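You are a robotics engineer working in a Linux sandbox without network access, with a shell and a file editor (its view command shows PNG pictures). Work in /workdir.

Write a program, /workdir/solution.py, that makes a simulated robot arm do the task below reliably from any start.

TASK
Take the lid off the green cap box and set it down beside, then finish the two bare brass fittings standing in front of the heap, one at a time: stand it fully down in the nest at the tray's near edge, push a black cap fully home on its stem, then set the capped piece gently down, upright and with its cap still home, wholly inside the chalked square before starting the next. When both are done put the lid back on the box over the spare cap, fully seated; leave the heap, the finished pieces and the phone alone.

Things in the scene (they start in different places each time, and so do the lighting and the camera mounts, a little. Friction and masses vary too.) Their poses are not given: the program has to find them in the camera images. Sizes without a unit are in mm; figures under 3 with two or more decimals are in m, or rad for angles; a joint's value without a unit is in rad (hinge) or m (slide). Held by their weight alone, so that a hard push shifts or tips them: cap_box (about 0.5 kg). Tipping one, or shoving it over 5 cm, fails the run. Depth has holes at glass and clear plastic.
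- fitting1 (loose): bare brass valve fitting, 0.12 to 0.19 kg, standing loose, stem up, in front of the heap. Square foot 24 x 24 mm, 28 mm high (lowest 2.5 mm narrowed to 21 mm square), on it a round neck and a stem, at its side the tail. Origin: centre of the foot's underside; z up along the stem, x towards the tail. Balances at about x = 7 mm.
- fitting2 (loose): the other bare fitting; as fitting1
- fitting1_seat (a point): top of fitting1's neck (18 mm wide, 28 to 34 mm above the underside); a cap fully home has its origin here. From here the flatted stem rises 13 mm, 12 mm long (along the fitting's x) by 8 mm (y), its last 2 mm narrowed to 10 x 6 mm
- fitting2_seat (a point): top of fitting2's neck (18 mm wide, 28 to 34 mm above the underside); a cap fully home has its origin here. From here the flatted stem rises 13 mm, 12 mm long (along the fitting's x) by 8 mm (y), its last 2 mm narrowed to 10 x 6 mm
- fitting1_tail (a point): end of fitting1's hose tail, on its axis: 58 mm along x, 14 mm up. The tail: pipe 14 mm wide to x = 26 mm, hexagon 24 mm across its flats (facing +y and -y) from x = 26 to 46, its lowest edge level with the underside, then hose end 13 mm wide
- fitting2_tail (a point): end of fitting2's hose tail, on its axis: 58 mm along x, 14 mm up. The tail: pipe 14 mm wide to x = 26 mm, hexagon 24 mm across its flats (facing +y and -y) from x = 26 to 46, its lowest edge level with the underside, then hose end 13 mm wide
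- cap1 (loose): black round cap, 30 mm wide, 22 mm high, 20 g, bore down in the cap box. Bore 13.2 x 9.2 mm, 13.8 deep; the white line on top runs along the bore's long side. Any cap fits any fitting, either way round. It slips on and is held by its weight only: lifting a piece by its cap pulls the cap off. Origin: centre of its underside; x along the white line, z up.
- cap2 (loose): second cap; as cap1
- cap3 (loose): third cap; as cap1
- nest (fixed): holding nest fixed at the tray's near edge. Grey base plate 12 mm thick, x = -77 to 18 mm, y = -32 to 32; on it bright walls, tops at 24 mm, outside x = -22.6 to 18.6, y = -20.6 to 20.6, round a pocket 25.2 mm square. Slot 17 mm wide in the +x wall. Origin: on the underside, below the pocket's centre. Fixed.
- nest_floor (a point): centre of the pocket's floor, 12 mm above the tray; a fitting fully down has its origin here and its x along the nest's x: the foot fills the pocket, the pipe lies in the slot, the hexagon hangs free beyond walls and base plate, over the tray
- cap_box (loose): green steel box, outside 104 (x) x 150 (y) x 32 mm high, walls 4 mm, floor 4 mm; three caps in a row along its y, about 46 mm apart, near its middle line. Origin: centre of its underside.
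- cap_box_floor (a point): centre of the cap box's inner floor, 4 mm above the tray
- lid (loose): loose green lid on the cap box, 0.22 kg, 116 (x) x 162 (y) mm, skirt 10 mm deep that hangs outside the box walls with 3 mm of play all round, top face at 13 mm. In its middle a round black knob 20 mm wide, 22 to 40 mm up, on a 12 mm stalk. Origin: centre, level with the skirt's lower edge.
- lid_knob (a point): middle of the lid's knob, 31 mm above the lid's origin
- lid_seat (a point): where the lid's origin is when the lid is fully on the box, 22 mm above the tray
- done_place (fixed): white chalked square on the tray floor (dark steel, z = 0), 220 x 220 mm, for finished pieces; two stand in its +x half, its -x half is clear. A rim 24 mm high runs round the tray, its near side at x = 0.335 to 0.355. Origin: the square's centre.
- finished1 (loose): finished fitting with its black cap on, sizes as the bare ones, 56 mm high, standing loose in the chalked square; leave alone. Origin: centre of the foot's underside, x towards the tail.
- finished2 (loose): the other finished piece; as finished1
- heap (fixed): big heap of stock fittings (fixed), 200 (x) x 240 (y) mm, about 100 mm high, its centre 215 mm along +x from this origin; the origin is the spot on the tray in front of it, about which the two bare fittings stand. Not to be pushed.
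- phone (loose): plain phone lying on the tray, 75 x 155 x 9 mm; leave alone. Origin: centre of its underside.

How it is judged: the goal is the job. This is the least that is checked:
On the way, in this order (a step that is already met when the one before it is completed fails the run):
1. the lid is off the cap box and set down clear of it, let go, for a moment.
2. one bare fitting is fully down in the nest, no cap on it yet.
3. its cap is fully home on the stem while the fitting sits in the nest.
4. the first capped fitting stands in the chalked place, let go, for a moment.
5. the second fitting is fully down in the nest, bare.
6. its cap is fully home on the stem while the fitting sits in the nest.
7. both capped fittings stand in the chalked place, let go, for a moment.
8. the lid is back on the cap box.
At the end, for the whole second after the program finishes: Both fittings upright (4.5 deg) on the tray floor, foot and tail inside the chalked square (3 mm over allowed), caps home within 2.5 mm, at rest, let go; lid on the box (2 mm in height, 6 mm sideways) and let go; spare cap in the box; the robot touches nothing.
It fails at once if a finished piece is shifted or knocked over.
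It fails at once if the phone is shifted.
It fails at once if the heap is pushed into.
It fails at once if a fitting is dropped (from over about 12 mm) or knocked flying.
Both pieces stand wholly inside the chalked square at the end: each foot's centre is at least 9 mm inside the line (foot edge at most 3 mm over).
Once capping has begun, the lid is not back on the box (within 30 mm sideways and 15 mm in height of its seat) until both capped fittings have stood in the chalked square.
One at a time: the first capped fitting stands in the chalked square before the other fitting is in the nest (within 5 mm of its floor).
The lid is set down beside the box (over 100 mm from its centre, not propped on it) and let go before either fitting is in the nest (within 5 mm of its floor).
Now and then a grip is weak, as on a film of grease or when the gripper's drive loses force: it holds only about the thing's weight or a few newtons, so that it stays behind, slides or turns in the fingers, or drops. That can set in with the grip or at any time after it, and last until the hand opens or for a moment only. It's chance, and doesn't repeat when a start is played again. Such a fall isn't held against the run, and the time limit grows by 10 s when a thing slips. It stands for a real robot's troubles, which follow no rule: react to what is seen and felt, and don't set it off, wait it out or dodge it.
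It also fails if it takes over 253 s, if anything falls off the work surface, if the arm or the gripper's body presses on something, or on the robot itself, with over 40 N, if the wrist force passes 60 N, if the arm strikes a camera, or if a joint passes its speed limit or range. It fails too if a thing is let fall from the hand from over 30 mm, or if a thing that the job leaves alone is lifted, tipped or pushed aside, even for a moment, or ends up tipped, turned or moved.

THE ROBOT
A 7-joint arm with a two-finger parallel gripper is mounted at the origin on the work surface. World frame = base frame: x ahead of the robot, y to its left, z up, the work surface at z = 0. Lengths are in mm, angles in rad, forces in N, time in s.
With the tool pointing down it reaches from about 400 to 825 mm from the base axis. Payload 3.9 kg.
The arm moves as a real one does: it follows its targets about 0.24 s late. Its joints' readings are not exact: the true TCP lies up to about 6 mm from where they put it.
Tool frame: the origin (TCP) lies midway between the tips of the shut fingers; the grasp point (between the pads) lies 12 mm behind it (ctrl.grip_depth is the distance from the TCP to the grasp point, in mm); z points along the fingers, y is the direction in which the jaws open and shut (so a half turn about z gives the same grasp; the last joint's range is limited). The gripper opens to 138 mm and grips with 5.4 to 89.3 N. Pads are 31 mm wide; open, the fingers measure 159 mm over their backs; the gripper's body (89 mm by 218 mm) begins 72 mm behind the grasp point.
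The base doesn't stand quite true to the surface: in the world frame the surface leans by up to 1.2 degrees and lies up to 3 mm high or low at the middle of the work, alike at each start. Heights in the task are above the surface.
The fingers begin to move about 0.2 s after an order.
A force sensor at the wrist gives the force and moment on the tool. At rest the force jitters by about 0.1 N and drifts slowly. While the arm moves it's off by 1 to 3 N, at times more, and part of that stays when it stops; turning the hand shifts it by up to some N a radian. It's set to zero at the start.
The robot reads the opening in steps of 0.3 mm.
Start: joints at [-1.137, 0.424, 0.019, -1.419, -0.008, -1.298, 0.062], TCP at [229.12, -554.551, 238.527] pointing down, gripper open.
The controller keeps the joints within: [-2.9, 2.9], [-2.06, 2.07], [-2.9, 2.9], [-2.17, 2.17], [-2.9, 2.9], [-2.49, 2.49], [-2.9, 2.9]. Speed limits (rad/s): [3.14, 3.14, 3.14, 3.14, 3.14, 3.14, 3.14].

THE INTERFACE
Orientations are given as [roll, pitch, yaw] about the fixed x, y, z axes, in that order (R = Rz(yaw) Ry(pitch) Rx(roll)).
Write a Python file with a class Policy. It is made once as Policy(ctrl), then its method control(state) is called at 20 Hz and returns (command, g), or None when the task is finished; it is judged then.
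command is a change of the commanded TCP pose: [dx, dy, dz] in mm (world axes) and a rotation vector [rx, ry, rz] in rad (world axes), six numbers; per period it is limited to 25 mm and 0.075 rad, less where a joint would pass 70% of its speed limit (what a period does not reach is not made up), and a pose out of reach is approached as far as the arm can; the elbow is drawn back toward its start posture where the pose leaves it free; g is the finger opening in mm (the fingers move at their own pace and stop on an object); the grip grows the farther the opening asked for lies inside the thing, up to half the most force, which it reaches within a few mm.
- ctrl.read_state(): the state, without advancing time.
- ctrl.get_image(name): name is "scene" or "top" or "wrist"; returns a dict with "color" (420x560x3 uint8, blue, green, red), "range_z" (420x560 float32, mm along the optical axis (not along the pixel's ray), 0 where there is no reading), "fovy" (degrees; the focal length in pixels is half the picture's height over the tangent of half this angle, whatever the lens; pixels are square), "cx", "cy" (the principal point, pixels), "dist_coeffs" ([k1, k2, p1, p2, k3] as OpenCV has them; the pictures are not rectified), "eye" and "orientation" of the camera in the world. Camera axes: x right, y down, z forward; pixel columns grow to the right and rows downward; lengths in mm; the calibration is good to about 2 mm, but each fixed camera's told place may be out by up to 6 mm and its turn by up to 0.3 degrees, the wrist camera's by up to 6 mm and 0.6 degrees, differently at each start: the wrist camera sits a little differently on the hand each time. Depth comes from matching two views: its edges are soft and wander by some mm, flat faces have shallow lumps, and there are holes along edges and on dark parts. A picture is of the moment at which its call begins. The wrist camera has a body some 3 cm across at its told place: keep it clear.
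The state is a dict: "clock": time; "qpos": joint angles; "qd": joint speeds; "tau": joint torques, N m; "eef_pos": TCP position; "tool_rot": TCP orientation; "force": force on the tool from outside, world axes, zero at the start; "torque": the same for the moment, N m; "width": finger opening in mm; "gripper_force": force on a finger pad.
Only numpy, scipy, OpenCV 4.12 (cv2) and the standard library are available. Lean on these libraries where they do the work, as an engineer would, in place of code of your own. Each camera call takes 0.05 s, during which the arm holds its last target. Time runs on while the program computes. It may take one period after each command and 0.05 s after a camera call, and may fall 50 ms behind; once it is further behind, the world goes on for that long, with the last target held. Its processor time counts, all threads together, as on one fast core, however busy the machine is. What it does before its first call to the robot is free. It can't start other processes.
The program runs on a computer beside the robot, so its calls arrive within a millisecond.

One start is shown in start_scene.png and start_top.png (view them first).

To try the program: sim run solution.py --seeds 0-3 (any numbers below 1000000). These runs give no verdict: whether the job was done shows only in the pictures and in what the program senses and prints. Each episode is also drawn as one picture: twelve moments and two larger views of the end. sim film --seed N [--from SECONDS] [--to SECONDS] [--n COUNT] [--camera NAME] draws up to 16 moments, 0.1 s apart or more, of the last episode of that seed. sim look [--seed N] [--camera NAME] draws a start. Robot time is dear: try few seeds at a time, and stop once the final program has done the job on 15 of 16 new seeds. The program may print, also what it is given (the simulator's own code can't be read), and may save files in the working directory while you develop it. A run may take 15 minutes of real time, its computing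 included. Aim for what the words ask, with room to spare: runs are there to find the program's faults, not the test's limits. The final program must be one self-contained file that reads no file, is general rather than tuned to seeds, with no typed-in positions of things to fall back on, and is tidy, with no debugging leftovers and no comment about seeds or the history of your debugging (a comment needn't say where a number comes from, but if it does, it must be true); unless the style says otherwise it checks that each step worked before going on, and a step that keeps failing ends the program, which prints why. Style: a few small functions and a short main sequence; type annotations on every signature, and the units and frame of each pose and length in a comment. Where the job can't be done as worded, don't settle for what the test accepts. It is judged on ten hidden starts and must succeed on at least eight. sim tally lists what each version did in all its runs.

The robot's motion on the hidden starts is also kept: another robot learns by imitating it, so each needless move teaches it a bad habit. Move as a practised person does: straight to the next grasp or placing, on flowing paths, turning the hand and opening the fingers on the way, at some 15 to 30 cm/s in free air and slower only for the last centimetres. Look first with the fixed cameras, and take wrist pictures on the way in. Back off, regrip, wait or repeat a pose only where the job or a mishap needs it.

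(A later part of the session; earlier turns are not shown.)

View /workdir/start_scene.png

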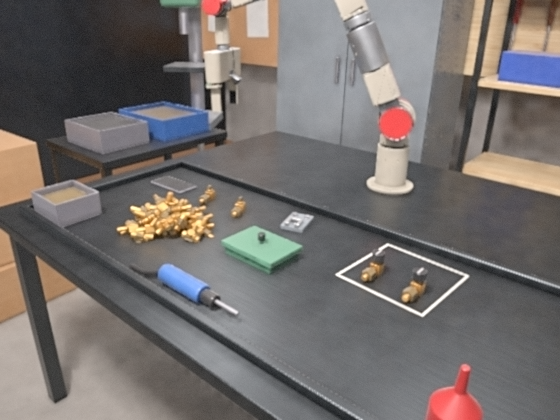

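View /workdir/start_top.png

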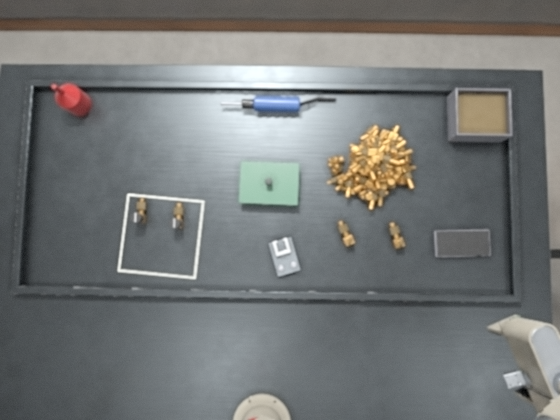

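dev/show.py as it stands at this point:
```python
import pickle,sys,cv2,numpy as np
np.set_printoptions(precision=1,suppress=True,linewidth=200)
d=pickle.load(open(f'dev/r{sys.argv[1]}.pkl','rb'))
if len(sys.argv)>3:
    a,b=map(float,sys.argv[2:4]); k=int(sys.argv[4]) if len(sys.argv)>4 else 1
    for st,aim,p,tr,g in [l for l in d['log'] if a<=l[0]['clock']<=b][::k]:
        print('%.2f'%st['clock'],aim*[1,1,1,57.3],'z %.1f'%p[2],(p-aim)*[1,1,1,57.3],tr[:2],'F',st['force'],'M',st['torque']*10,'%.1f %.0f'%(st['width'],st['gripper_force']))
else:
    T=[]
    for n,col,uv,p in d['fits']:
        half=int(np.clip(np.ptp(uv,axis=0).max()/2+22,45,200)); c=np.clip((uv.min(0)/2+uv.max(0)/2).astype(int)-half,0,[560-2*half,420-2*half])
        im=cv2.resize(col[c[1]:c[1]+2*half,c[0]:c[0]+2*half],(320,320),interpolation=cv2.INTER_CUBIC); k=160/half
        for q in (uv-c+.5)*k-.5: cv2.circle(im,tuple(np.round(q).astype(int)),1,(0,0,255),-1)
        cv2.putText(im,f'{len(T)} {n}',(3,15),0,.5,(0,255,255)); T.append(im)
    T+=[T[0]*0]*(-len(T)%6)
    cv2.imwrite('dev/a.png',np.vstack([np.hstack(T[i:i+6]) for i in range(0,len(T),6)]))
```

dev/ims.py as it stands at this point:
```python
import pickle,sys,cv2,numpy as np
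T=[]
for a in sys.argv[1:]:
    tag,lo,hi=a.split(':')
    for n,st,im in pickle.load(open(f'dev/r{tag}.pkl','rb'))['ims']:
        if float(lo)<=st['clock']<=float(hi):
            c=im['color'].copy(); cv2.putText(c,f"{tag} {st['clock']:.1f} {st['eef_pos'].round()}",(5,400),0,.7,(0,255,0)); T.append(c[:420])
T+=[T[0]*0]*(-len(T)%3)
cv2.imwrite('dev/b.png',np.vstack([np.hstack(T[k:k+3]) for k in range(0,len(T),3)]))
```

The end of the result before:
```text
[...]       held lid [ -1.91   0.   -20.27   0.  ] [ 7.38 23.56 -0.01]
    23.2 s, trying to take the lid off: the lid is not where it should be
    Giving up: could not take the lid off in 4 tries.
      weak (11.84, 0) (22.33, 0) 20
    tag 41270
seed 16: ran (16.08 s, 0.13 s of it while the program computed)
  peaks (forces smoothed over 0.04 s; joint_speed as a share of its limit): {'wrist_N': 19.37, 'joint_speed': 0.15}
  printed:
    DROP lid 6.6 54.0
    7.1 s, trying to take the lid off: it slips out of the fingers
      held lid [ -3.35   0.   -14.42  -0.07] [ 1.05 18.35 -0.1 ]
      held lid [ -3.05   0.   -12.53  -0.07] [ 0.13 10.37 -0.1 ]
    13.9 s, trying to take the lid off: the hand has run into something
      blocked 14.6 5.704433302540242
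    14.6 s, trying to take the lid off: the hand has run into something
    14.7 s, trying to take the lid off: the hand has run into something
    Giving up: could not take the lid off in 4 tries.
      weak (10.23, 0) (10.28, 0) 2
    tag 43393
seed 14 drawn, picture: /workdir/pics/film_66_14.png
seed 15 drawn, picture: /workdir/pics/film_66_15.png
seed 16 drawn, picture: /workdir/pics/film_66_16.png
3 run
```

```bash
cd /workdir; python3 dev/show.py 65109 8.8 12.3 3;  python3 dev/ims.py 65109:8:12 43393:8:13 41270:10:15.5
```

View /workdir/dev/b.png

```text
8.80 [ 682.2 -128.    53.1    4.7] z 86.2 [-0.5 -0.1 33.1  0.1] [0. 0.] F [ 1.1 -0.1 -0.5] M [ 0.3 -0.   0.1] 43.4 0
8.95 [ 682.2 -128.    41.6    4.7] z 67.3 [ 1.3  4.2 25.7  0.4] [0. 0.] F [-0.1 -0.1 -0.8] M [-0.3  0.3  0. ] 42.1 0
9.10 [ 682.2 -128.    38.1    4.7] z 52.0 [-0.  -2.5 13.9 -0.2] [0. 0.] F [-0.1  0.7 -2.2] M [ 1.  0. -0.] 42.1 0
9.25 [ 682.2 -128.    38.     4.7] z 42.8 [-0.6 -2.7  4.9 -0.2] [0. 0.] F [ 0.   0.9 -1.1] M [ 1.2 -0.  -0. ] 42.1 0
9.40 [ 682.2 -128.    38.     4.7] z 39.6 [-0.1 -1.8  1.6 -0.1] [0. 0.] F [-0.3 -0.1 -1.1] M [0.4 0.1 0. ] 42.1 0
9.55 [ 682.2 -128.    38.     4.7] z 38.6 [ 0.1 -0.8  0.6 -0. ] [0. 0.] F [ 0.   0.2 -0.6] M [0.4 0.1 0. ] 42.1 0
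9.70 [ 682.2 -128.    38.     4.7] z 38.3 [ 0.  -0.4  0.3 -0. ] [0. 0.] F [-0.1 -0.  -0.5] M [0.3 0.2 0. ] 36.2 0
9.85 [ 682.2 -128.    38.3    4.7] z 38.4 [0.1 0.2 0.1 0.1] [0. 0.] F [ 0.2 -0.   1.5] M [3.  0.1 0.1] 20.4 45
10.00 [ 682.2 -128.    42.3    4.7] z 38.4 [ 0.1  0.2 -4.   0.1] [0. 0.] F [0.1 0.  1.4] M [ 3.2 -0.1  0.2] 20.4 45
10.15 [ 682.2 -128.    51.2    4.7] z 38.4 [  0.1   0.2 -12.8   0. ] [0. 0.] F [ 0.1 -0.   1.2] M [ 3.1 -0.2  0.1] 20.4 45
10.30 [ 682.2 -128.    61.     4.7] z 38.4 [ -3.4   0.6 -22.6  -0.3] [0. 0.] F [ 1.6 -0.   0.2] M [ 2.2 -2.6 -0.6] 20.4 45
10.45 [ 682.2 -128.    68.6    4.7] z 45.2 [ -6.1   1.1 -23.4  -0. ] [0. 0.] F [-1.   0.3 -4.2] M [ 0.4  0.3 -0. ] 20.4 45
10.65 [ 685.1 -140.6   65.2    4.7] z 62.0 [-3.5 12.7 -3.3 -0. ] [0. 0.] F [ 0.2  0.4 -2.2] M [ 0.4 -0.3  0. ] 20.4 45
10.80 [ 691.7 -169.6   52.2    4.8] z 66.6 [-8.8 40.7 14.4  0.2] [0. 0.] F [ 0.2  0.4 -3.9] M [ 0.6  0.3 -0. ] 20.4 45
10.95 [ 692.8 -174.5   49.9    4.7] z 66.5 [-1.5 32.5 16.6  0.7] [0. 0.] F [ 1.   2.7 -1.8] M [ 2.3 -0.6  0.1] 20.4 45
11.15 [ 692.6 -174.5   47.5    4.5] z 55.3 [ -5.9 -10.9   7.8  -0.8] [0. 0.] F [-1.  -4.2 -2.2] M [-4.4  1.  -0.2] 20.4 45
11.30 [ 692.6 -174.5   39.6    4.5] z 50.7 [-3.3 -3.  11.2 -0.4] [0. 0.] F [-0.1 -2.9 -1.7] M [-2.   0.9 -0.6] 20.4 45
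11.45 [ 692.6 -174.5   29.3    4.5] z 45.9 [ 5.4 11.4 16.6  1.1] [0. 0.] F [ 1.9  4.9 -2.2] M [ 5.5 -2.1  0.3] 20.4 45
11.60 [ 692.6 -174.5   19.4    4.5] z 39.0 [ 4.3  2.5 19.6  0.4] [0. 0.] F [ 0.5  1.  -2.8] M [ 0.4  0.3 -0.1] 20.4 45
11.75 [ 692.6 -174.5   13.2    4.5] z 30.8 [ 4.  -2.8 17.6 -0.5] [0. 0.] F [-0.7 -0.9  3.9] M [-5.9  0.7 -0.3] 20.1 45
11.90 [ 692.6 -174.5   12.1    4.5] z 20.9 [3.2 0.7 8.8 0.4] [0. 0.] F [-0.   1.1  3. ] M [-3.8 -1.4  0.1] 19.1 44
12.05 [ 692.6 -174.5   12.1    4.5] z 18.5 [3.1 1.4 6.4 0.5] [0. 0.] F [-0.9  1.3 13.9] M [-3.3  0.2 -0.2] 19.1 44
12.20 [ 692.6 -174.5   16.7    4.5] z 18.5 [3.1 1.4 1.8 0.5] [0. 0.] F [-0.7  1.3 15.6] M [-2.8 -0.3 -0.1] 19.1 44
```

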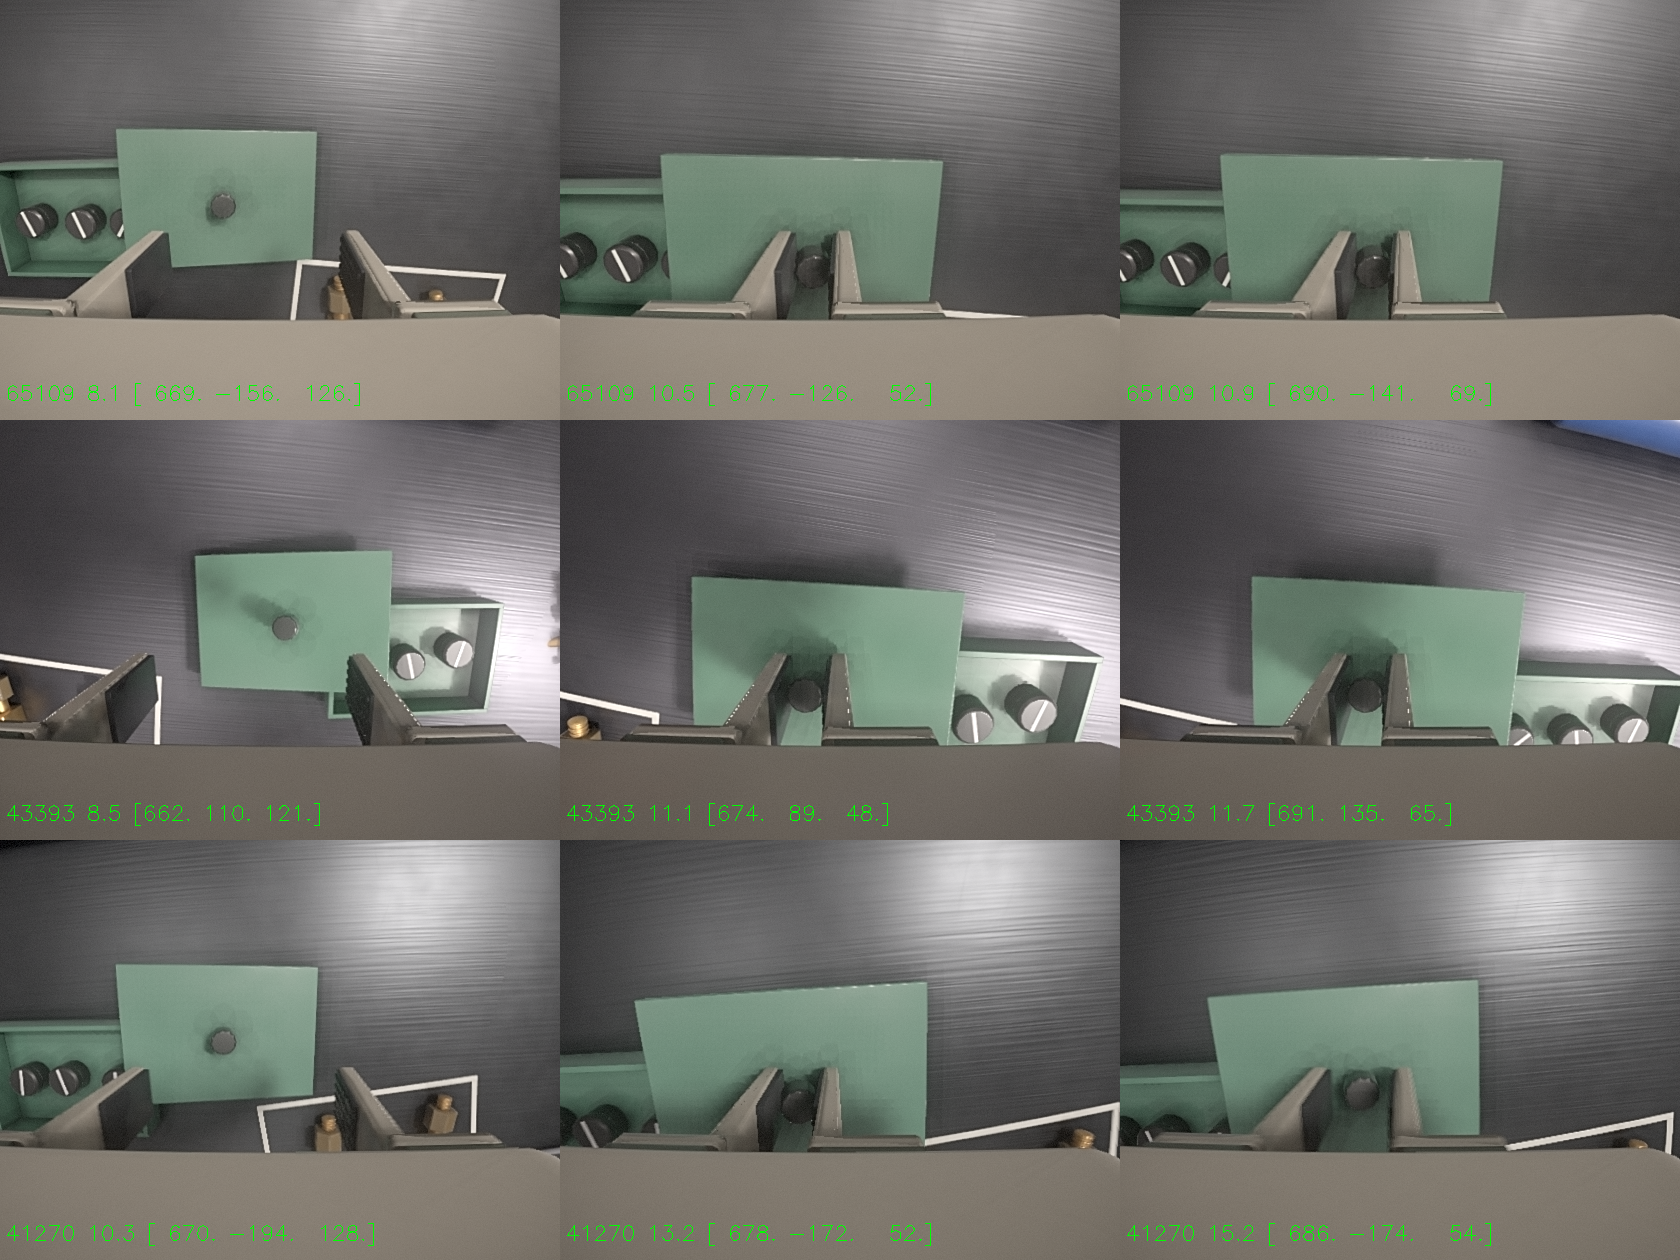

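```bash
cd /workdir && cat -n solution.py | sed -n 1,520p
```

```bash
cd /workdir && cat -n solution.py | sed -n '520,$p'
```

```bash
cd /workdir && cat dev/wrap.py dev/f2.py; sim tally | tail -30
```

```text
     1	"""Cap two brass fittings: lid off, twice (fitting to nest, cap on, piece to square), lid on.
     2	
     3	Units are mm, rad, N and s.  A pose is [x, y, z, yaw].  Poses are in the tray frame (the world
     4	frame leaned onto the work surface, z = 0 on it) unless a comment says otherwise.  The hand frame
     5	has its origin at the TCP, x towards the wrist camera, y along the jaws' travel and z up.
     6	"""
     7	from __future__ import annotations
     8	
     9	from copy import copy
    10	from dataclasses import dataclass
    11	from typing import Any, Callable, Generator, Sequence
    12	
    13	import cv2
    14	import numpy as np
    15	from numpy.typing import ArrayLike
    16	from scipy import ndimage, optimize
    17	from scipy.spatial.transform import Rotation
    18	
    19	cv2.setNumThreads(1)
    20	
    21	Array = np.ndarray
    22	Frame = tuple[Array, Array]            # rotation matrix and origin (mm) of a frame in its parent
    23	Shape = Callable[[Array, Array], Array]  # picture of a thing from above, given its own x, y in mm
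    24	Steps = Generator[None, None, Any]     # a routine that yields once per control period
    25	
    26	
    27	class Mishap(Exception):
    28	    """A step did not work; the text says what was seen or felt."""
    29	
    30	
    31	# ---------------------------------------------------------------- geometry
    32	
    33	def turn(yaw: float) -> Array:
    34	    """Rotation matrix about z."""
    35	    c, s = np.cos(yaw), np.sin(yaw)
    36	    return np.array([[c, -s, 0], [s, c, 0], [0, 0, 1]])
    37	
    38	
    39	def wrap(angle: float, period: float = 2 * np.pi) -> float:
    40	    """The equivalent angle nearest to zero."""
    41	    return (angle + period / 2) % period - period / 2
    42	
    43	
    44	def place(pose: Array, points: ArrayLike) -> Array:
    45	    """Points (mm) given in the frame of `pose`, in that pose's parent frame."""
    46	    return np.asarray(points, float) @ turn(pose[3]).T + pose[:3]
    47	
    48	
    49	def shifted(pose: Array, x: float = 0, y: float = 0, z: float = 0, yaw: float = 0) -> Array:
    50	    """`pose` moved (mm) and turned (rad) in its own frame."""
    51	    return np.r_[place(pose, [x, y, z]), pose[3] + yaw]
    52	
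    53	
    54	def inverse(pose: Array) -> Array:
    55	    """The parent frame's pose in the frame of `pose`."""
    56	    return np.r_[-pose[:3] @ turn(pose[3]), -pose[3]]
    57	
    58	
    59	def distance(a: Array, b: Array) -> float:
    60	    """Horizontal distance in mm."""
    61	    return float(np.hypot(*(a[:2] - b[:2])))
    62	
    63	
    64	def grid(xs: ArrayLike, ys: ArrayLike, z: float) -> Array:
    65	    """Level grid of points (mm), indexed [x, y]."""
    66	    return np.stack(np.meshgrid(xs, ys, [z], indexing="ij"), -1)[:, :, 0].astype(float)
    67	
    68	
    69	# ---------------------------------------------------------------- models (mm, each thing's own frame)
    70	
    71	def path(*corners: Sequence[float], pitch: float = 1.5) -> Array:
    72	    """Samples [x, y, z, unit tangent] along the straight edges through `corners`."""
    73	    rows = []
    74	    for a, b in zip(np.array(corners[:-1], float), np.array(corners[1:], float)):
    75	        length = np.linalg.norm(b - a)
    76	        count = max(1, round(length / pitch))
    77	        rows += [np.r_[a + (b - a) * (i + 0.5) / count, (b - a) / length] for i in range(count)]
    78	    return np.array(rows)
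    79	
    80	
    81	def oblong(x: float, y: float, z: float, pitch: float = 1.5) -> Array:
    82	    """Edge samples of a level rectangle with half sides x and y."""
    83	    return path((x, y, z), (-x, y, z), (-x, -y, z), (x, -y, z), (x, y, z), pitch=pitch)
    84	
    85	
    86	def ring(radius: float, z: float) -> Array:
    87	    """Edge samples of a level circle."""
    88	    return path(*[(radius * np.cos(a), radius * np.sin(a), z) for a in np.linspace(0, 2 * np.pi, 33)], pitch=5)
    89	
    90	
    91	def both_sides(edges: Array) -> Array:
    92	    """Edge samples together with their mirror image in y."""
    93	    return np.vstack([edges, edges * [1, -1, 1, 1, -1, 1]])
    94	
    95	
    96	def points(*grids: Array) -> Array:
    97	    """The points of several grids as one list."""
    98	    return np.vstack([g.reshape(-1, 3) for g in grids])
    99	
   100	
   101	def fitting_shape(x: Array, y: Array) -> Array:
   102	    """A fitting's outline: foot and hexagon, joined by the thinner tail."""
   103	    return (abs(y) < np.where((abs(x) < 12) | (abs(x - 36) < 10), 12, 6.5)) & (abs(x - 23) < 35)
   104	
   105	
   106	@dataclass(frozen=True, eq=False)
   107	class Model:
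   108	    """What the cameras see of a thing; mm, in its own frame."""
   109	    name: str
   110	    face: Array                # points on surfaces that face up
   111	    edges: Array               # samples of the edges that show in a colour picture
   112	    shape: Shape               # outline of the part whose heights lie within `band`
   113	    band: tuple[float, float]
   114	    radius: float              # of a circle round the origin that holds the outline
   115	
   116	
   117	LID_SEAT, BOX_FLOOR, NEST_FLOOR, CAP_SEAT = 22.0, 4.0, 12.0, 34.0  # heights at which a thing sits on another
   118	TAIL_FACE = points(grid(np.linspace(30, 42, 5), [-5, 5], 25), grid([15, 17, 19], [-1, 1], 21),
   119	                   grid([50, 52, 54], [-1, 1], 19.7))
   120	BODY_EDGES = np.vstack([oblong(12, 12, 28), path((26, 0, 27.9), (46, 0, 27.9)),
   121	                        both_sides(path((26, 0, 27.9), (26, 12, 20.9), (46, 12, 20.9), (46, 0, 27.9)))])
   122	FITTING = Model("fitting", points(TAIL_FACE, grid([-2, 0, 2], [-1, 1], 47)),
   123	                np.vstack([BODY_EDGES, oblong(5, 3, 47, 1)]), fitting_shape, (15, 54), 64)
   124	PIECE = Model("capped piece", TAIL_FACE, np.vstack([BODY_EDGES, ring(13, 56)]), fitting_shape, (15, 64), 64)
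   125	CAP = Model("cap", points(grid(np.linspace(-8, 8, 7), np.linspace(-8, 8, 7), 22)),
   126	            np.vstack([oblong(13, 1.5, 22, 1), ring(13, 22), ring(15, 20.5)]),
   127	            lambda x, y: np.hypot(x, y) < 15, (14, 30), 21)
   128	LID = Model("lid", points(grid(np.linspace(-45, 50, 8), [-72, -58, -44, 44, 58, 72], 13)),
   129	            np.vstack([oblong(58, 81, 13, 4), ring(10, 40)]),
   130	            lambda x, y: (abs(x) < 58) & (abs(y) < 81), (5, 44), 104)
   131	BOX = Model("box", points(grid([-40, -32, -24, 24, 32, 40], np.linspace(-60, 60, 12), 4)),
   132	            np.vstack([oblong(52, 75, 32, 5), oblong(48, 71, 32, 5)]),
   133	            lambda x, y: (abs(x) < 52) & (abs(y) < 75), (2, 40), 96)
   134	NEST = Model("nest", points(grid(np.linspace(-18, 14, 12), [-16.6, 16.6], 24), grid([-17.6], range(-12, 13, 3), 24)),
   135	             both_sides(np.vstack([
   136	                 path((-22.6, 0, 24), (-22.6, 20.6, 24), (18.6, 20.6, 24), (18.6, 8.5, 24), (12.6, 8.5, 24),
   137	                      (12.6, 12.6, 24), (-12.6, 12.6, 24), (-12.6, 0, 24)),
   138	                 path((18, 21, 12), (18, 32, 12), (-10, 32, 12))])),
   139	             lambda x, y: (abs(x + 2) < 20.6) & (abs(y) < 20.6) & ~((x > -12.6) & (abs(y) < 12)), (18, 31), 32)
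   140	
   141	
   142	def finger_edges(opening: float) -> Array:
   143	    """Edges of the fingers that the wrist camera sees; hand frame."""
   144	    y = opening / 2
   145	    return np.vstack([
   146	        both_sides(path((15.5, y + 3, 0), (15.5, y + 9, 0), pitch=0.6)),
   147	        both_sides(path((15.5, y + 9, 0), (15.5, y + 11, 50), pitch=2.5)),
   148	        path((14, y, 0), (-14, y, 0), (-14, y, 36)),
   149	        path((14, -y - 3, 47.5), (-8, -y - 3, 47.5)),
   150	        path((13, -y, 0), (-12, -y, 0), (-12, -y, 36), pitch=3)])
   151	
   152	
   153	# ---------------------------------------------------------------- seeing
   154	
   155	class View:
   156	    """One picture, with its camera's pose in the frame in which points are given (mm)."""
   157	
   158	    def __init__(self, image: dict[str, Any], camera: Frame) -> None:
   159	        self.color, self.depth = image["color"], cv2.medianBlur(image["range_z"], 3)
   160	        self.focal = self.color.shape[0] / 2 / np.tan(np.radians(image["fovy"]) / 2)
   161	        self.centre = np.array([image["cx"], image["cy"]])
   162	        self.lens = np.asarray(image["dist_coeffs"], float)
   163	        self.rotation, self.eye = camera
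   164	        self.floor = 0.0  # height of the tray floor, once level() has measured it
   165	
   166	    def project(self, where: Array) -> Array:
   167	        """Pixels (column, row) of points; the lenses have radial distortion only."""
   168	        local = (where - self.eye) @ self.rotation
   169	        flat = local[..., :2] / local[..., 2:]
   170	        r2 = np.minimum(flat[..., :1] ** 2 + flat[..., 1:] ** 2, 2)
   171	        return flat * (1 + r2 * (self.lens[0] + r2 * self.lens[1])) * self.focal + self.centre
   172	
   173	    def sample(self, picture: Array, where: Array) -> Array:
   174	        """Values of `picture` at a grid of points."""
   175	        return cv2.remap(picture, self.project(where).astype("f4"), None, cv2.INTER_LINEAR)
   176	
   177	    def heights(self, where: Array) -> Array:
   178	        """Height (mm) of the surface seen in the direction of each point; NaN without a reading."""
   179	        pixels = np.atleast_2d(self.project(where)).reshape(len(where), -1, 2).astype("f4")
   180	        depth = cv2.remap(self.depth, pixels, None, cv2.INTER_NEAREST).reshape(where.shape[:-1])
   181	        ray = where - self.eye
   182	        return np.where(depth > 0, self.eye[2] + ray[..., 2] * depth / (ray @ self.rotation[:, 2]), np.nan)
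   183	
   184	    def level(self, hand: Array) -> None:
   185	        """Swing the view about the TCP, at pose `hand`, until the tray floor in it is level."""
   186	        where = place(hand * [1, 1, 0, 1], points(grid(range(-20, 200, 8), range(-170, 170, 8), 0)))
   187	        plane = fit_floor(where - hand[:3], self.heights(where), (15, 5, 3, 2))
   188	        swing = Rotation.from_rotvec([-plane[1], plane[0], 0]).as_matrix()
   189	        self.rotation, self.eye = swing @ self.rotation, swing @ (self.eye - hand[:3]) + hand[:3]
   190	        self.floor = plane[2]
   191	
   192	
   193	def fit_floor(where: Array, z: Array, limits: Sequence[float]) -> Array:
   194	    """Slopes in x and y and height (mm) of the plane that most heights `z` share, within shrinking `limits`."""
   195	    terms, plane = np.c_[where[:, :2], np.ones(len(z))], np.zeros(3)
   196	    for limit in limits:
   197	        flat = abs(terms @ plane - z) < limit
   198	        if flat.sum() < 50:
   199	            raise Mishap("the tray floor is not in sight")
   200	        plane = np.linalg.lstsq(terms[flat], z[flat], rcond=None)[0]
   201	    return plane
   202	
   203	
   204	def within(parent: Frame, child: Frame) -> Frame:
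   205	    """`child` expressed in `parent`, both being given in one frame."""
   206	    return parent[0].T @ child[0], parent[0].T @ (child[1] - parent[1])
   207	
   208	
   209	def camera_of(image: dict[str, Any]) -> Frame:
   210	    """The camera's told pose in the world frame."""
   211	    return Rotation.from_euler("xyz", image["orientation"]).as_matrix(), np.asarray(image["eye"], float)
   212	
   213	
   214	def match(picture: Array, where: Array, shape: Shape, radius: float, yaws: ArrayLike) -> tuple[float, Array]:
   215	    """Correlation and pose of the best match of `shape` in a picture sampled on the grid `where`."""
   216	    cell = where[1, 0, 0] - where[0, 0, 0]
   217	    half = int(radius / cell)
   218	    x, y = np.mgrid[-half:half + 1, -half:half + 1] * cell
   219	    found = []
   220	    for yaw in yaws:
   221	        template = shape(x * np.cos(yaw) + y * np.sin(yaw), y * np.cos(yaw) - x * np.sin(yaw))
   222	        scores = cv2.matchTemplate(picture.astype("f4"), template.astype("f4"), cv2.TM_CCOEFF_NORMED)
   223	        _, score, _, (j, i) = cv2.minMaxLoc(scores)
   224	        found.append((score, np.r_[where[i + half, j + half], yaw]))
   225	    return max(found, key=lambda item: item[0])
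   226	
   227	
   228	def fit_edges(view: View, edges: Array, pose: Array, spans: Array) -> Array:
   229	    """The pose within +-`spans` (mm, rad) of `pose` that lays the model's edges on the picture's."""
   230	    free = np.diag(spans)[spans > 0]
   231	    at = place(pose, edges[:, :3])
   232	    pixels = view.project(at)
   233	    along = view.project(place(pose, edges[:, :3] + edges[:, 3:])) - pixels
   234	    normal = along[:, ::-1] * [1, -1] / np.linalg.norm(along, axis=1, keepdims=True)
   235	    slopes = np.stack([((view.project(place(pose + step, edges[:, :3])) - pixels) * normal).sum(1)
   236	                       for step in free], 1)
   237	    reach = int(abs(slopes).sum(1).max()) + 3
   238	    across = pixels[:, None] + np.arange(-reach, reach + 0.1, 0.25)[:, None] * normal[:, None]
   239	    strips = cv2.remap(view.color, across.astype("f4"), None, cv2.INTER_CUBIC, borderMode=cv2.BORDER_REPLICATE)
   240	    contrast = np.linalg.norm(ndimage.gaussian_filter1d(strips.astype("f4"), 3.4, axis=1, order=1), axis=2)
   241	    strength = contrast / (contrast + 6)
   242	
   243	    def cost(steps: Array) -> Array:
   244	        columns = 4 * (steps @ slopes.T + reach)
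   245	        rows = np.broadcast_to(np.arange(len(edges)), columns.shape)
   246	        return -ndimage.map_coordinates(strength, [rows, columns], order=1).mean(-1)
   247	
   248	    axes = [np.linspace(-1, 1, 2 * int(size / 1.3) + 3) for size in np.sqrt((slopes ** 2).mean(0))]
   249	    trials = np.stack(np.meshgrid(*axes), -1).reshape(-1, len(free))
   250	    best = trials[np.argmin(cost(trials))]
   251	    simplex = np.vstack([best, best + np.diag([axis[1] - axis[0] for axis in axes]) / 2])
   252	    best = optimize.minimize(cost, best, method="Nelder-Mead",
   253	                             options={"initial_simplex": simplex, "xatol": 0.02, "fatol": 1}).x
   254	    return pose + best @ free
   255	
   256	
   257	def face_error(view: View, model: Model, pose: Array) -> tuple[float, float, float]:
   258	    """How much higher (mm) the face is than `pose` says, how uneven (mm end to end), and its slope along x."""
   259	    at = place(pose, model.face)
   260	    error = view.heights(at) - at[:, 2]
   261	    in_view, near = error < 25, abs(error) < 12
   262	    if near.sum() < max(5, in_view.sum() / 2):
   263	        raise Mishap(f"the {model.name} is not where it should be")
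   264	    terms, error = np.c_[model.face[near, :2], np.ones(near.sum())], error[near]
   265	    plane = optimize.least_squares(lambda p: terms @ p - error, [0, 0, np.median(error)], lambda p: terms,
   266	                                   loss="cauchy").x
   267	    return float(np.median(error)), float(np.ptp(terms @ plane)), float(plane[0])
< truncated lines 268-279 >
...ence[float] = (3, 3, 0, 0.07)) -> Array:
   280	    """A nearly right pose made exact: height from depth, the rest from edges within `spans` (mm, rad)."""
   281	    for scale in (1, 0.35):
   282	        pose = align(view, model, shifted(pose, z=face_error(view, model, pose)[0]), scale * np.array(spans))
   283	    return pose
   284	
   285	
   286	def line_yaw(view: View, cap: Array) -> float:
   287	    """Direction (rad) of the white line on a cap."""
   288	    side = np.arange(-14, 14.1, 0.75)
   289	    where = grid(cap[0] + side, cap[1] + side, cap[2] + 22)
   290	    score, line = match(view.sample(view.color, where).min(2), where,
   291	                        lambda x, y: np.exp(-(y / 2) ** 2), 9, np.radians(np.arange(-90, 90, 5)))
   292	    if score < 0.45:
   293	        raise Mishap("the cap's white line is not in sight")
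   294	    return line[3]
   295	
   296	
   297	def spot(view: View, model: Model, guess: Array, reach: float, swing: float,
   298	         others: Sequence[tuple[Array, float]] = ()) -> tuple[float, Array]:
   299	    """Score and rough pose of a thing within `reach` (mm) and `swing` (rad) of `guess`, from depth.
   300	
   301	    What lies in the circles `others` (centre pose, radius in mm) is left out.
   302	    """
   303	    side = np.arange(-model.radius - reach, model.radius + reach, max(1.0, model.radius / 40))
   304	    where = grid(guess[0] + side, guess[1] + side, guess[2] + np.median(model.edges[:, 2]))
   305	    heights = view.heights(where) - guess[2]
   306	    mask = (heights > model.band[0]) & (heights < model.band[1])
   307	    for centre, radius in others:
   308	        mask &= np.linalg.norm(where[..., :2] - centre[:2], axis=2) > radius
   309	    yaws = guess[3] + np.linspace(-swing, swing, 1 if model is CAP else 2 * int(swing / 0.08) + 1)
   310	    score, pose = match(mask, where, model.shape, model.radius, yaws)
   311	    return score, np.r_[pose[:2], guess[2], pose[3]]
   312	
   313	
   314	def locate(view: View, model: Model, guess: Array, reach: float) -> Array:
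   315	    """Exact pose of a thing that lies within `reach` (mm) of `guess` and is turned about like it."""
   316	    score, pose = spot(view, model, guess, reach, 0.33)
   317	    if score < 0.5:
   318	        raise Mishap(f"the {model.name} is not in sight")
   319	    if model is CAP:
   320	        pose[3] = line_yaw(view, pose)
   321	    return refine(view, model, pose)
   322	
   323	
   324	def seen_hand(view: View, opening: float) -> Array:
   325	    """The pose at which the wrist camera, from its told place in the hand frame, sees that frame.
   326	
   327	    The fingers' outline in depth is unmistakable but wavy; the colour picture gives the last millimetre.
   328	    """
   329	    edges, y = finger_edges(opening), opening / 2
   330	    fronts = both_sides(np.vstack([path((15.5, y + k, 12), (15.5, y + k + 1, 50)) for k in (5.5, 6.5, 7.5)]))
   331	    outline = copy(view)
   332	    outline.color = np.dstack([np.select([view.depth == 0, view.depth > 230], [10, 20]).astype("f4")] * 3)
   333	    pose = fit_edges(outline, edges, np.zeros(4), np.array([8, 8, 8, 0]))
   334	    for picture, span in ((outline, 8), (outline, 3), (view, 2), (view, 1)):
   335	        at = place(pose, fronts[:, :3])
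   336	        ray = at - view.eye
   337	        pose[0] += np.nanmedian((view.heights(at) - at[:, 2]) * ray[:, 0] / ray[:, 2])
   338	        pose = fit_edges(picture, edges, pose, np.array([0, span / 2, span, 0.008 * (picture is view)]))
   339	    return pose
   340	
   341	
   342	# ---------------------------------------------------------------- survey with the fixed cameras
   343	
   344	CELL = 2.5                                                                 # mm
   345	MAP = grid(np.arange(330, 920, CELL), np.arange(-620, 620, CELL), 0)       # covers the tray
   346	
   347	
   348	@dataclass
   349	class Layout:
   350	    """Where things are believed to be; tray frame."""
   351	    box: Array
   352	    park: Array            # where the lid waits
   353	    nest: Array
   354	    square: Array
   355	    fittings: list[Array]  # the bare ones, nearest to the nest first
   356	    finished: list[Array]  # middles of the pieces that stand in the square
   357	
   358	
   359	def find_tray(image: dict[str, Any]) -> Frame:
   360	    """The tray frame in the world frame, from a plane fitted to a fixed camera's depth."""
   361	    where = points(MAP[20:-30:4, ::4])
   362	    plane = fit_floor(where, View(image, camera_of(image)).heights(where), (25, 10, 5, 4, 4))
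   363	    return Rotation.from_rotvec([plane[1], -plane[0], 0]).as_matrix(), np.array([0, 0, plane[2]])
   364	
   365	
   366	def blobs(view: View, low: tuple[int, ...], high: tuple[int, ...], height: float) -> list[Array]:
   367	    """Centre and long axis of the patches of an HSV colour range at a height (mm), largest first."""
   368	    mask = view.sample(cv2.inRange(cv2.cvtColor(view.color, cv2.COLOR_BGR2HSV), low, high), MAP + [0, 0, height])
   369	    mask = cv2.morphologyEx(mask, cv2.MORPH_CLOSE, np.ones((3, 3))) > 127
   370	    _, labels, stats, _ = cv2.connectedComponentsWithStats(mask.astype("u1"))
   371	    found = []
   372	    for label in 1 + np.argsort(-stats[1:, cv2.CC_STAT_AREA]):
   373	        if stats[label, cv2.CC_STAT_AREA] * CELL ** 2 > 400:
   374	            cells = MAP[labels == label]
   375	            spread = np.cov(cells[:, :2].T)
   376	            found.append(np.r_[cells.mean(0), np.arctan2(2 * spread[0, 1], spread[0, 0] - spread[1, 1]) / 2])
   377	    return found
   378	
   379	
   380	def find_fittings(brass: list[Array]) -> list[Array]:
   381	    """The two brass patches in front of the heap, taken to point their tails at it until seen closer."""
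   382	    if len(brass) < 3:
   383	        raise Mishap("the heap and two fittings are not in sight")
   384	    front = brass[0] - [215, 0, 0, 0]
   385	    return [shifted(blob, x=-20) for blob in sorted(brass[1:], key=lambda blob: distance(blob, front))[:2]]
   386	
   387	
   388	def find_square(view: View) -> tuple[float, Array]:
   389	    """Score and pose of the chalked square."""
   390	    gray = view.sample(cv2.cvtColor(view.color, cv2.COLOR_BGR2GRAY), MAP)
   391	    lines = np.minimum(cv2.morphologyEx(gray, cv2.MORPH_TOPHAT, np.ones((7, 7))), 40)
   392	    return match(lines, MAP, lambda x, y: np.exp(-((np.maximum(abs(x), abs(y)) - 110) / 5) ** 2), 140,
   393	                 np.radians(np.arange(-15, 16, 2.5)))
   394	
   395	
   396	def find_nest(view: View, heights: Array) -> Array:
   397	    """The nest, by the relief of its plate and walls near the tray's edge, then by the plate's outline."""
   398	    def relief(x: Array, y: Array) -> Array:
   399	        plate, walls = (abs(x) < 47.5) & (abs(y) < 32), (abs(x - 27.5) < 21) & (abs(y) < 21)
   400	        return cv2.blur(12.0 * plate + 8.0 * walls, (5, 5))
   401	
   402	    rows = round(250 / CELL)
   403	    score, plate = match(np.clip(heights[:rows], -5, 30), MAP[:rows], relief, 70, np.radians(np.arange(-45, 46, 5)))
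   404	    if score < 0.6:
   405	        raise Mishap("the nest is not in sight")
   406	    return shifted(fit_edges(view, oblong(47.5, 32, 12, 3), plate, np.array([6, 6, 0, 0.22])), x=29.5)
   407	
   408	
   409	def find_park(heights: Array, box: Array, square: Array) -> Array:
   410	    """The nearest free place for the lid, away from the work and with nothing tall on the way."""
   411	    def covered(pose: Array, where: Array, x: float, y: float) -> Array:
   412	        return (abs(place(inverse(pose), where))[..., :2] < [x, y]).all(-1)
   413	
   414	    side = np.arange(-50, 51) * CELL
   415	    lid = covered(np.r_[0, 0, 0, box[3]], grid(side, side, 0), 58 + 17, 81 + 17).astype("f4")
   416	    taken = (heights > 12) | ndimage.binary_opening(heights > 6, np.ones((13, 13)))
   417	    taken |= covered(square, MAP, 112, 112) | covered(box, MAP, 58, 81)
   418	    tall = (heights > 32) & ~covered(box, MAP, 78, 101)
   419	    blocked, in_the_way = (cv2.filter2D(mask.astype("f4"), -1, lid) > 0.5 for mask in (taken, tall))
   420	    spots = MAP[~blocked & (MAP[..., 0] > box[0] - 20) & (np.linalg.norm(MAP, axis=2) < 795)]
   421	    for park in spots[np.argsort(np.linalg.norm(spots - box[:3], axis=1) + np.linalg.norm(spots, axis=1))]:
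   422	        i, j = ((np.linspace(box[:2], park[:2], 12) - MAP[0, 0, :2]) / CELL).astype(int).T
   423	        if not in_the_way[i[2:], j[2:]].any():
   424	            return np.r_[park, box[3]]
   425	    raise Mishap("there is no free place for the lid")
   426	
   427	
   428	def survey(ctrl: Any) -> tuple[Frame, Layout]:
   429	    """The tray frame and the rough poses of everything in it, good to a centimetre or so."""
   430	    image = ctrl.get_image("top")
   431	    tray = find_tray(image)
   432	    view = View(image, within(tray, camera_of(image)))
   433	    score, square = find_square(view)
   434	    if score < 0.5:  # glare hides the chalk from above
   435	        image = ctrl.get_image("scene")
   436	        score, square = find_square(View(image, within(find_tray(image), camera_of(image))))
   437	    green, brass = blobs(view, (55, 28, 40), (90, 255, 255), 35), blobs(view, (8, 55, 50), (32, 255, 255), 22)
   438	    if not green or score < 0.3:
   439	        raise Mishap("the lid or the chalked square is not in sight")
   440	    lid = np.r_[green[0][:2], LID_SEAT, wrap(green[0][3] + np.pi / 2, np.pi)]
   441	    box = shifted(fit_edges(view, LID.edges, lid, np.array([8, 8, 0, 0.12])), z=-LID_SEAT)
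   442	    heights = cv2.blur(np.nan_to_num(view.heights(MAP + [0, 0, 12])), (3, 3))
   443	    nest = find_nest(view, heights)
   444	    return tray, Layout(box, find_park(heights, box, square), nest, square,
   445	                        sorted(find_fittings(brass), key=lambda fitting: distance(fitting, nest)),
   446	                        [blob for blob in brass if distance(blob, square) < 150])
   447	
   448	
   449	# ---------------------------------------------------------------- moving
   450	
   451	PERIOD = 0.05                        # s
   452	LAG = 0.2                            # s that the arm is at least behind its path
   453	SENSOR = 205.0                       # mm from the force sensor down to the fingertips
   454	DOWN = np.diag([1.0, -1.0, -1.0])    # the tool frame's axes in the hand frame
   455	UP = np.array([0.0, 0.0, 1.0, 0.0])  # added to a pose, raises it by 1 mm
   456	START: Frame = (turn(-1.179), np.array([229.12, -554.551, 238.527]))  # the arm's start as commanded; world frame
   457	
   458	
   459	class Arm:
   460	    """Moves the hand by overlapping smooth strokes, and reads its senses."""
   461	
   462	    def __init__(self, ctrl: Any, tray: Frame) -> None:
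   463	        self.ctrl, self.tray = ctrl, tray
   464	        self.sent = within(tray, START)   # the hand frame as last commanded
   465	        self.aim = np.r_[self.sent[1], np.arctan2(self.sent[0][1, 0], self.sent[0][0, 0])]  # present pose of the path
   466	        self.strokes: list[Array] = []    # changes of `aim` still to come, one for each period
   467	        self.stiffen = 0.0                # share of the sideways error that is added to the command
   468	        self.pitch = self.sent_pitch = 0.0  # rad that the hand is to lean about its y, and as last commanded
   469	        self.least_grip = 0.0             # N; a pad force below this is a mishap
   470	        self.opening = 50.0               # mm asked of the fingers
   471	        self.held: float | None = None    # width (mm) of what the fingers hold
   472	        self.camera_error = np.zeros(4)   # pose at which the wrist camera sees the hand frame
   473	        self.sense(ctrl.read_state())
   474	
   475	    def sense(self, state: dict[str, Any]) -> None:
   476	        """Take in the robot's state; `hand` is in the world frame, `pose` in the tray frame."""
   477	        self.state = state
   478	        self.hand: Frame = (Rotation.from_euler("xyz", state["tool_rot"]).as_matrix() @ DOWN, state["eef_pos"])
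   479	        axes, origin = within(self.tray, self.hand)
   480	        self.pose = np.r_[origin, self.aim[3] + wrap(np.arctan2(axes[1, 0], axes[0, 0]) - self.aim[3])]
   481	
   482	    def command(self) -> tuple[Array, float]:
   483	        """Advance one period: the change of the TCP's pose (mm, rad; world axes) and the finger opening."""
   484	        if self.strokes:
   485	            self.aim = self.aim + self.strokes.pop(0)
   486	        self.sent_pitch += np.clip(self.pitch - self.sent_pitch, -0.02, 0.02)
   487	        axes = turn(self.aim[3]) @ Rotation.from_rotvec([0, self.sent_pitch, 0]).as_matrix()
   488	        shift = self.aim[:3] + self.stiffen * (self.aim - self.pose)[:3] * [1, 1, 0] - self.sent[1]
   489	        spin = Rotation.from_matrix(axes @ self.sent[0].T).as_rotvec()
   490	        share = 1 / max(1, np.linalg.norm(shift) / 24, np.linalg.norm(spin) / 0.072)
   491	        self.sent = Rotation.from_rotvec(share * spin).as_matrix() @ self.sent[0], self.sent[1] + share * shift
   492	        return share * np.r_[self.tray[0] @ shift, self.tray[0] @ spin], self.opening
   493	
   494	    def look(self) -> tuple[View, View]:
   495	        """One wrist picture, as a view in the tray frame and as a view in the hand frame."""
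   496	        self.sense(self.ctrl.read_state())
   497	        image = self.ctrl.get_image("wrist")
   498	        mount = within((turn(self.camera_error[3]), self.camera_error[:3]), within(self.hand, camera_of(image)))
   499	        axes, origin = within(self.tray, self.hand)
   500	        view = View(image, (axes @ mount[0], axes @ mount[1] + origin))
   501	        view.level(self.pose)
   502	        return view, View(image, mount)
   503	
   504	    @property
   505	    def goal(self) -> Array:
   506	        """The pose at which the strokes under way end."""
   507	        return self.aim + sum(self.strokes)
   508	
   509	    def move(self, goal: Array, speed: float = 270) -> None:
   510	        """Add a straight stroke (top speed in mm/s) that brings the end of the path to `goal`."""
   511	        change = goal - self.goal
   512	        cruise = max(np.linalg.norm(change[:3]) / speed, abs(change[3]) / 1.3) / PERIOD
   513	        profile = np.convolve(np.ones(int(cruise) + 1), np.hanning(int(np.clip(cruise + 4, 6, 11)))[1:-1])
   514	        self.strokes += [np.zeros(4)] * (len(profile) - len(self.strokes))
   515	        for i, share in enumerate(profile / profile.sum()):
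   516	            self.strokes[i] = self.strokes[i] + share * change
   517	
   518	    def move_to_height(self, z: float, speed: float) -> None:
   519	        """Add a vertical stroke (mm/s) that ends the path at height `z` (mm)."""
   520	        self.move(self.goal + UP * (z - self.goal[2]), speed)
```

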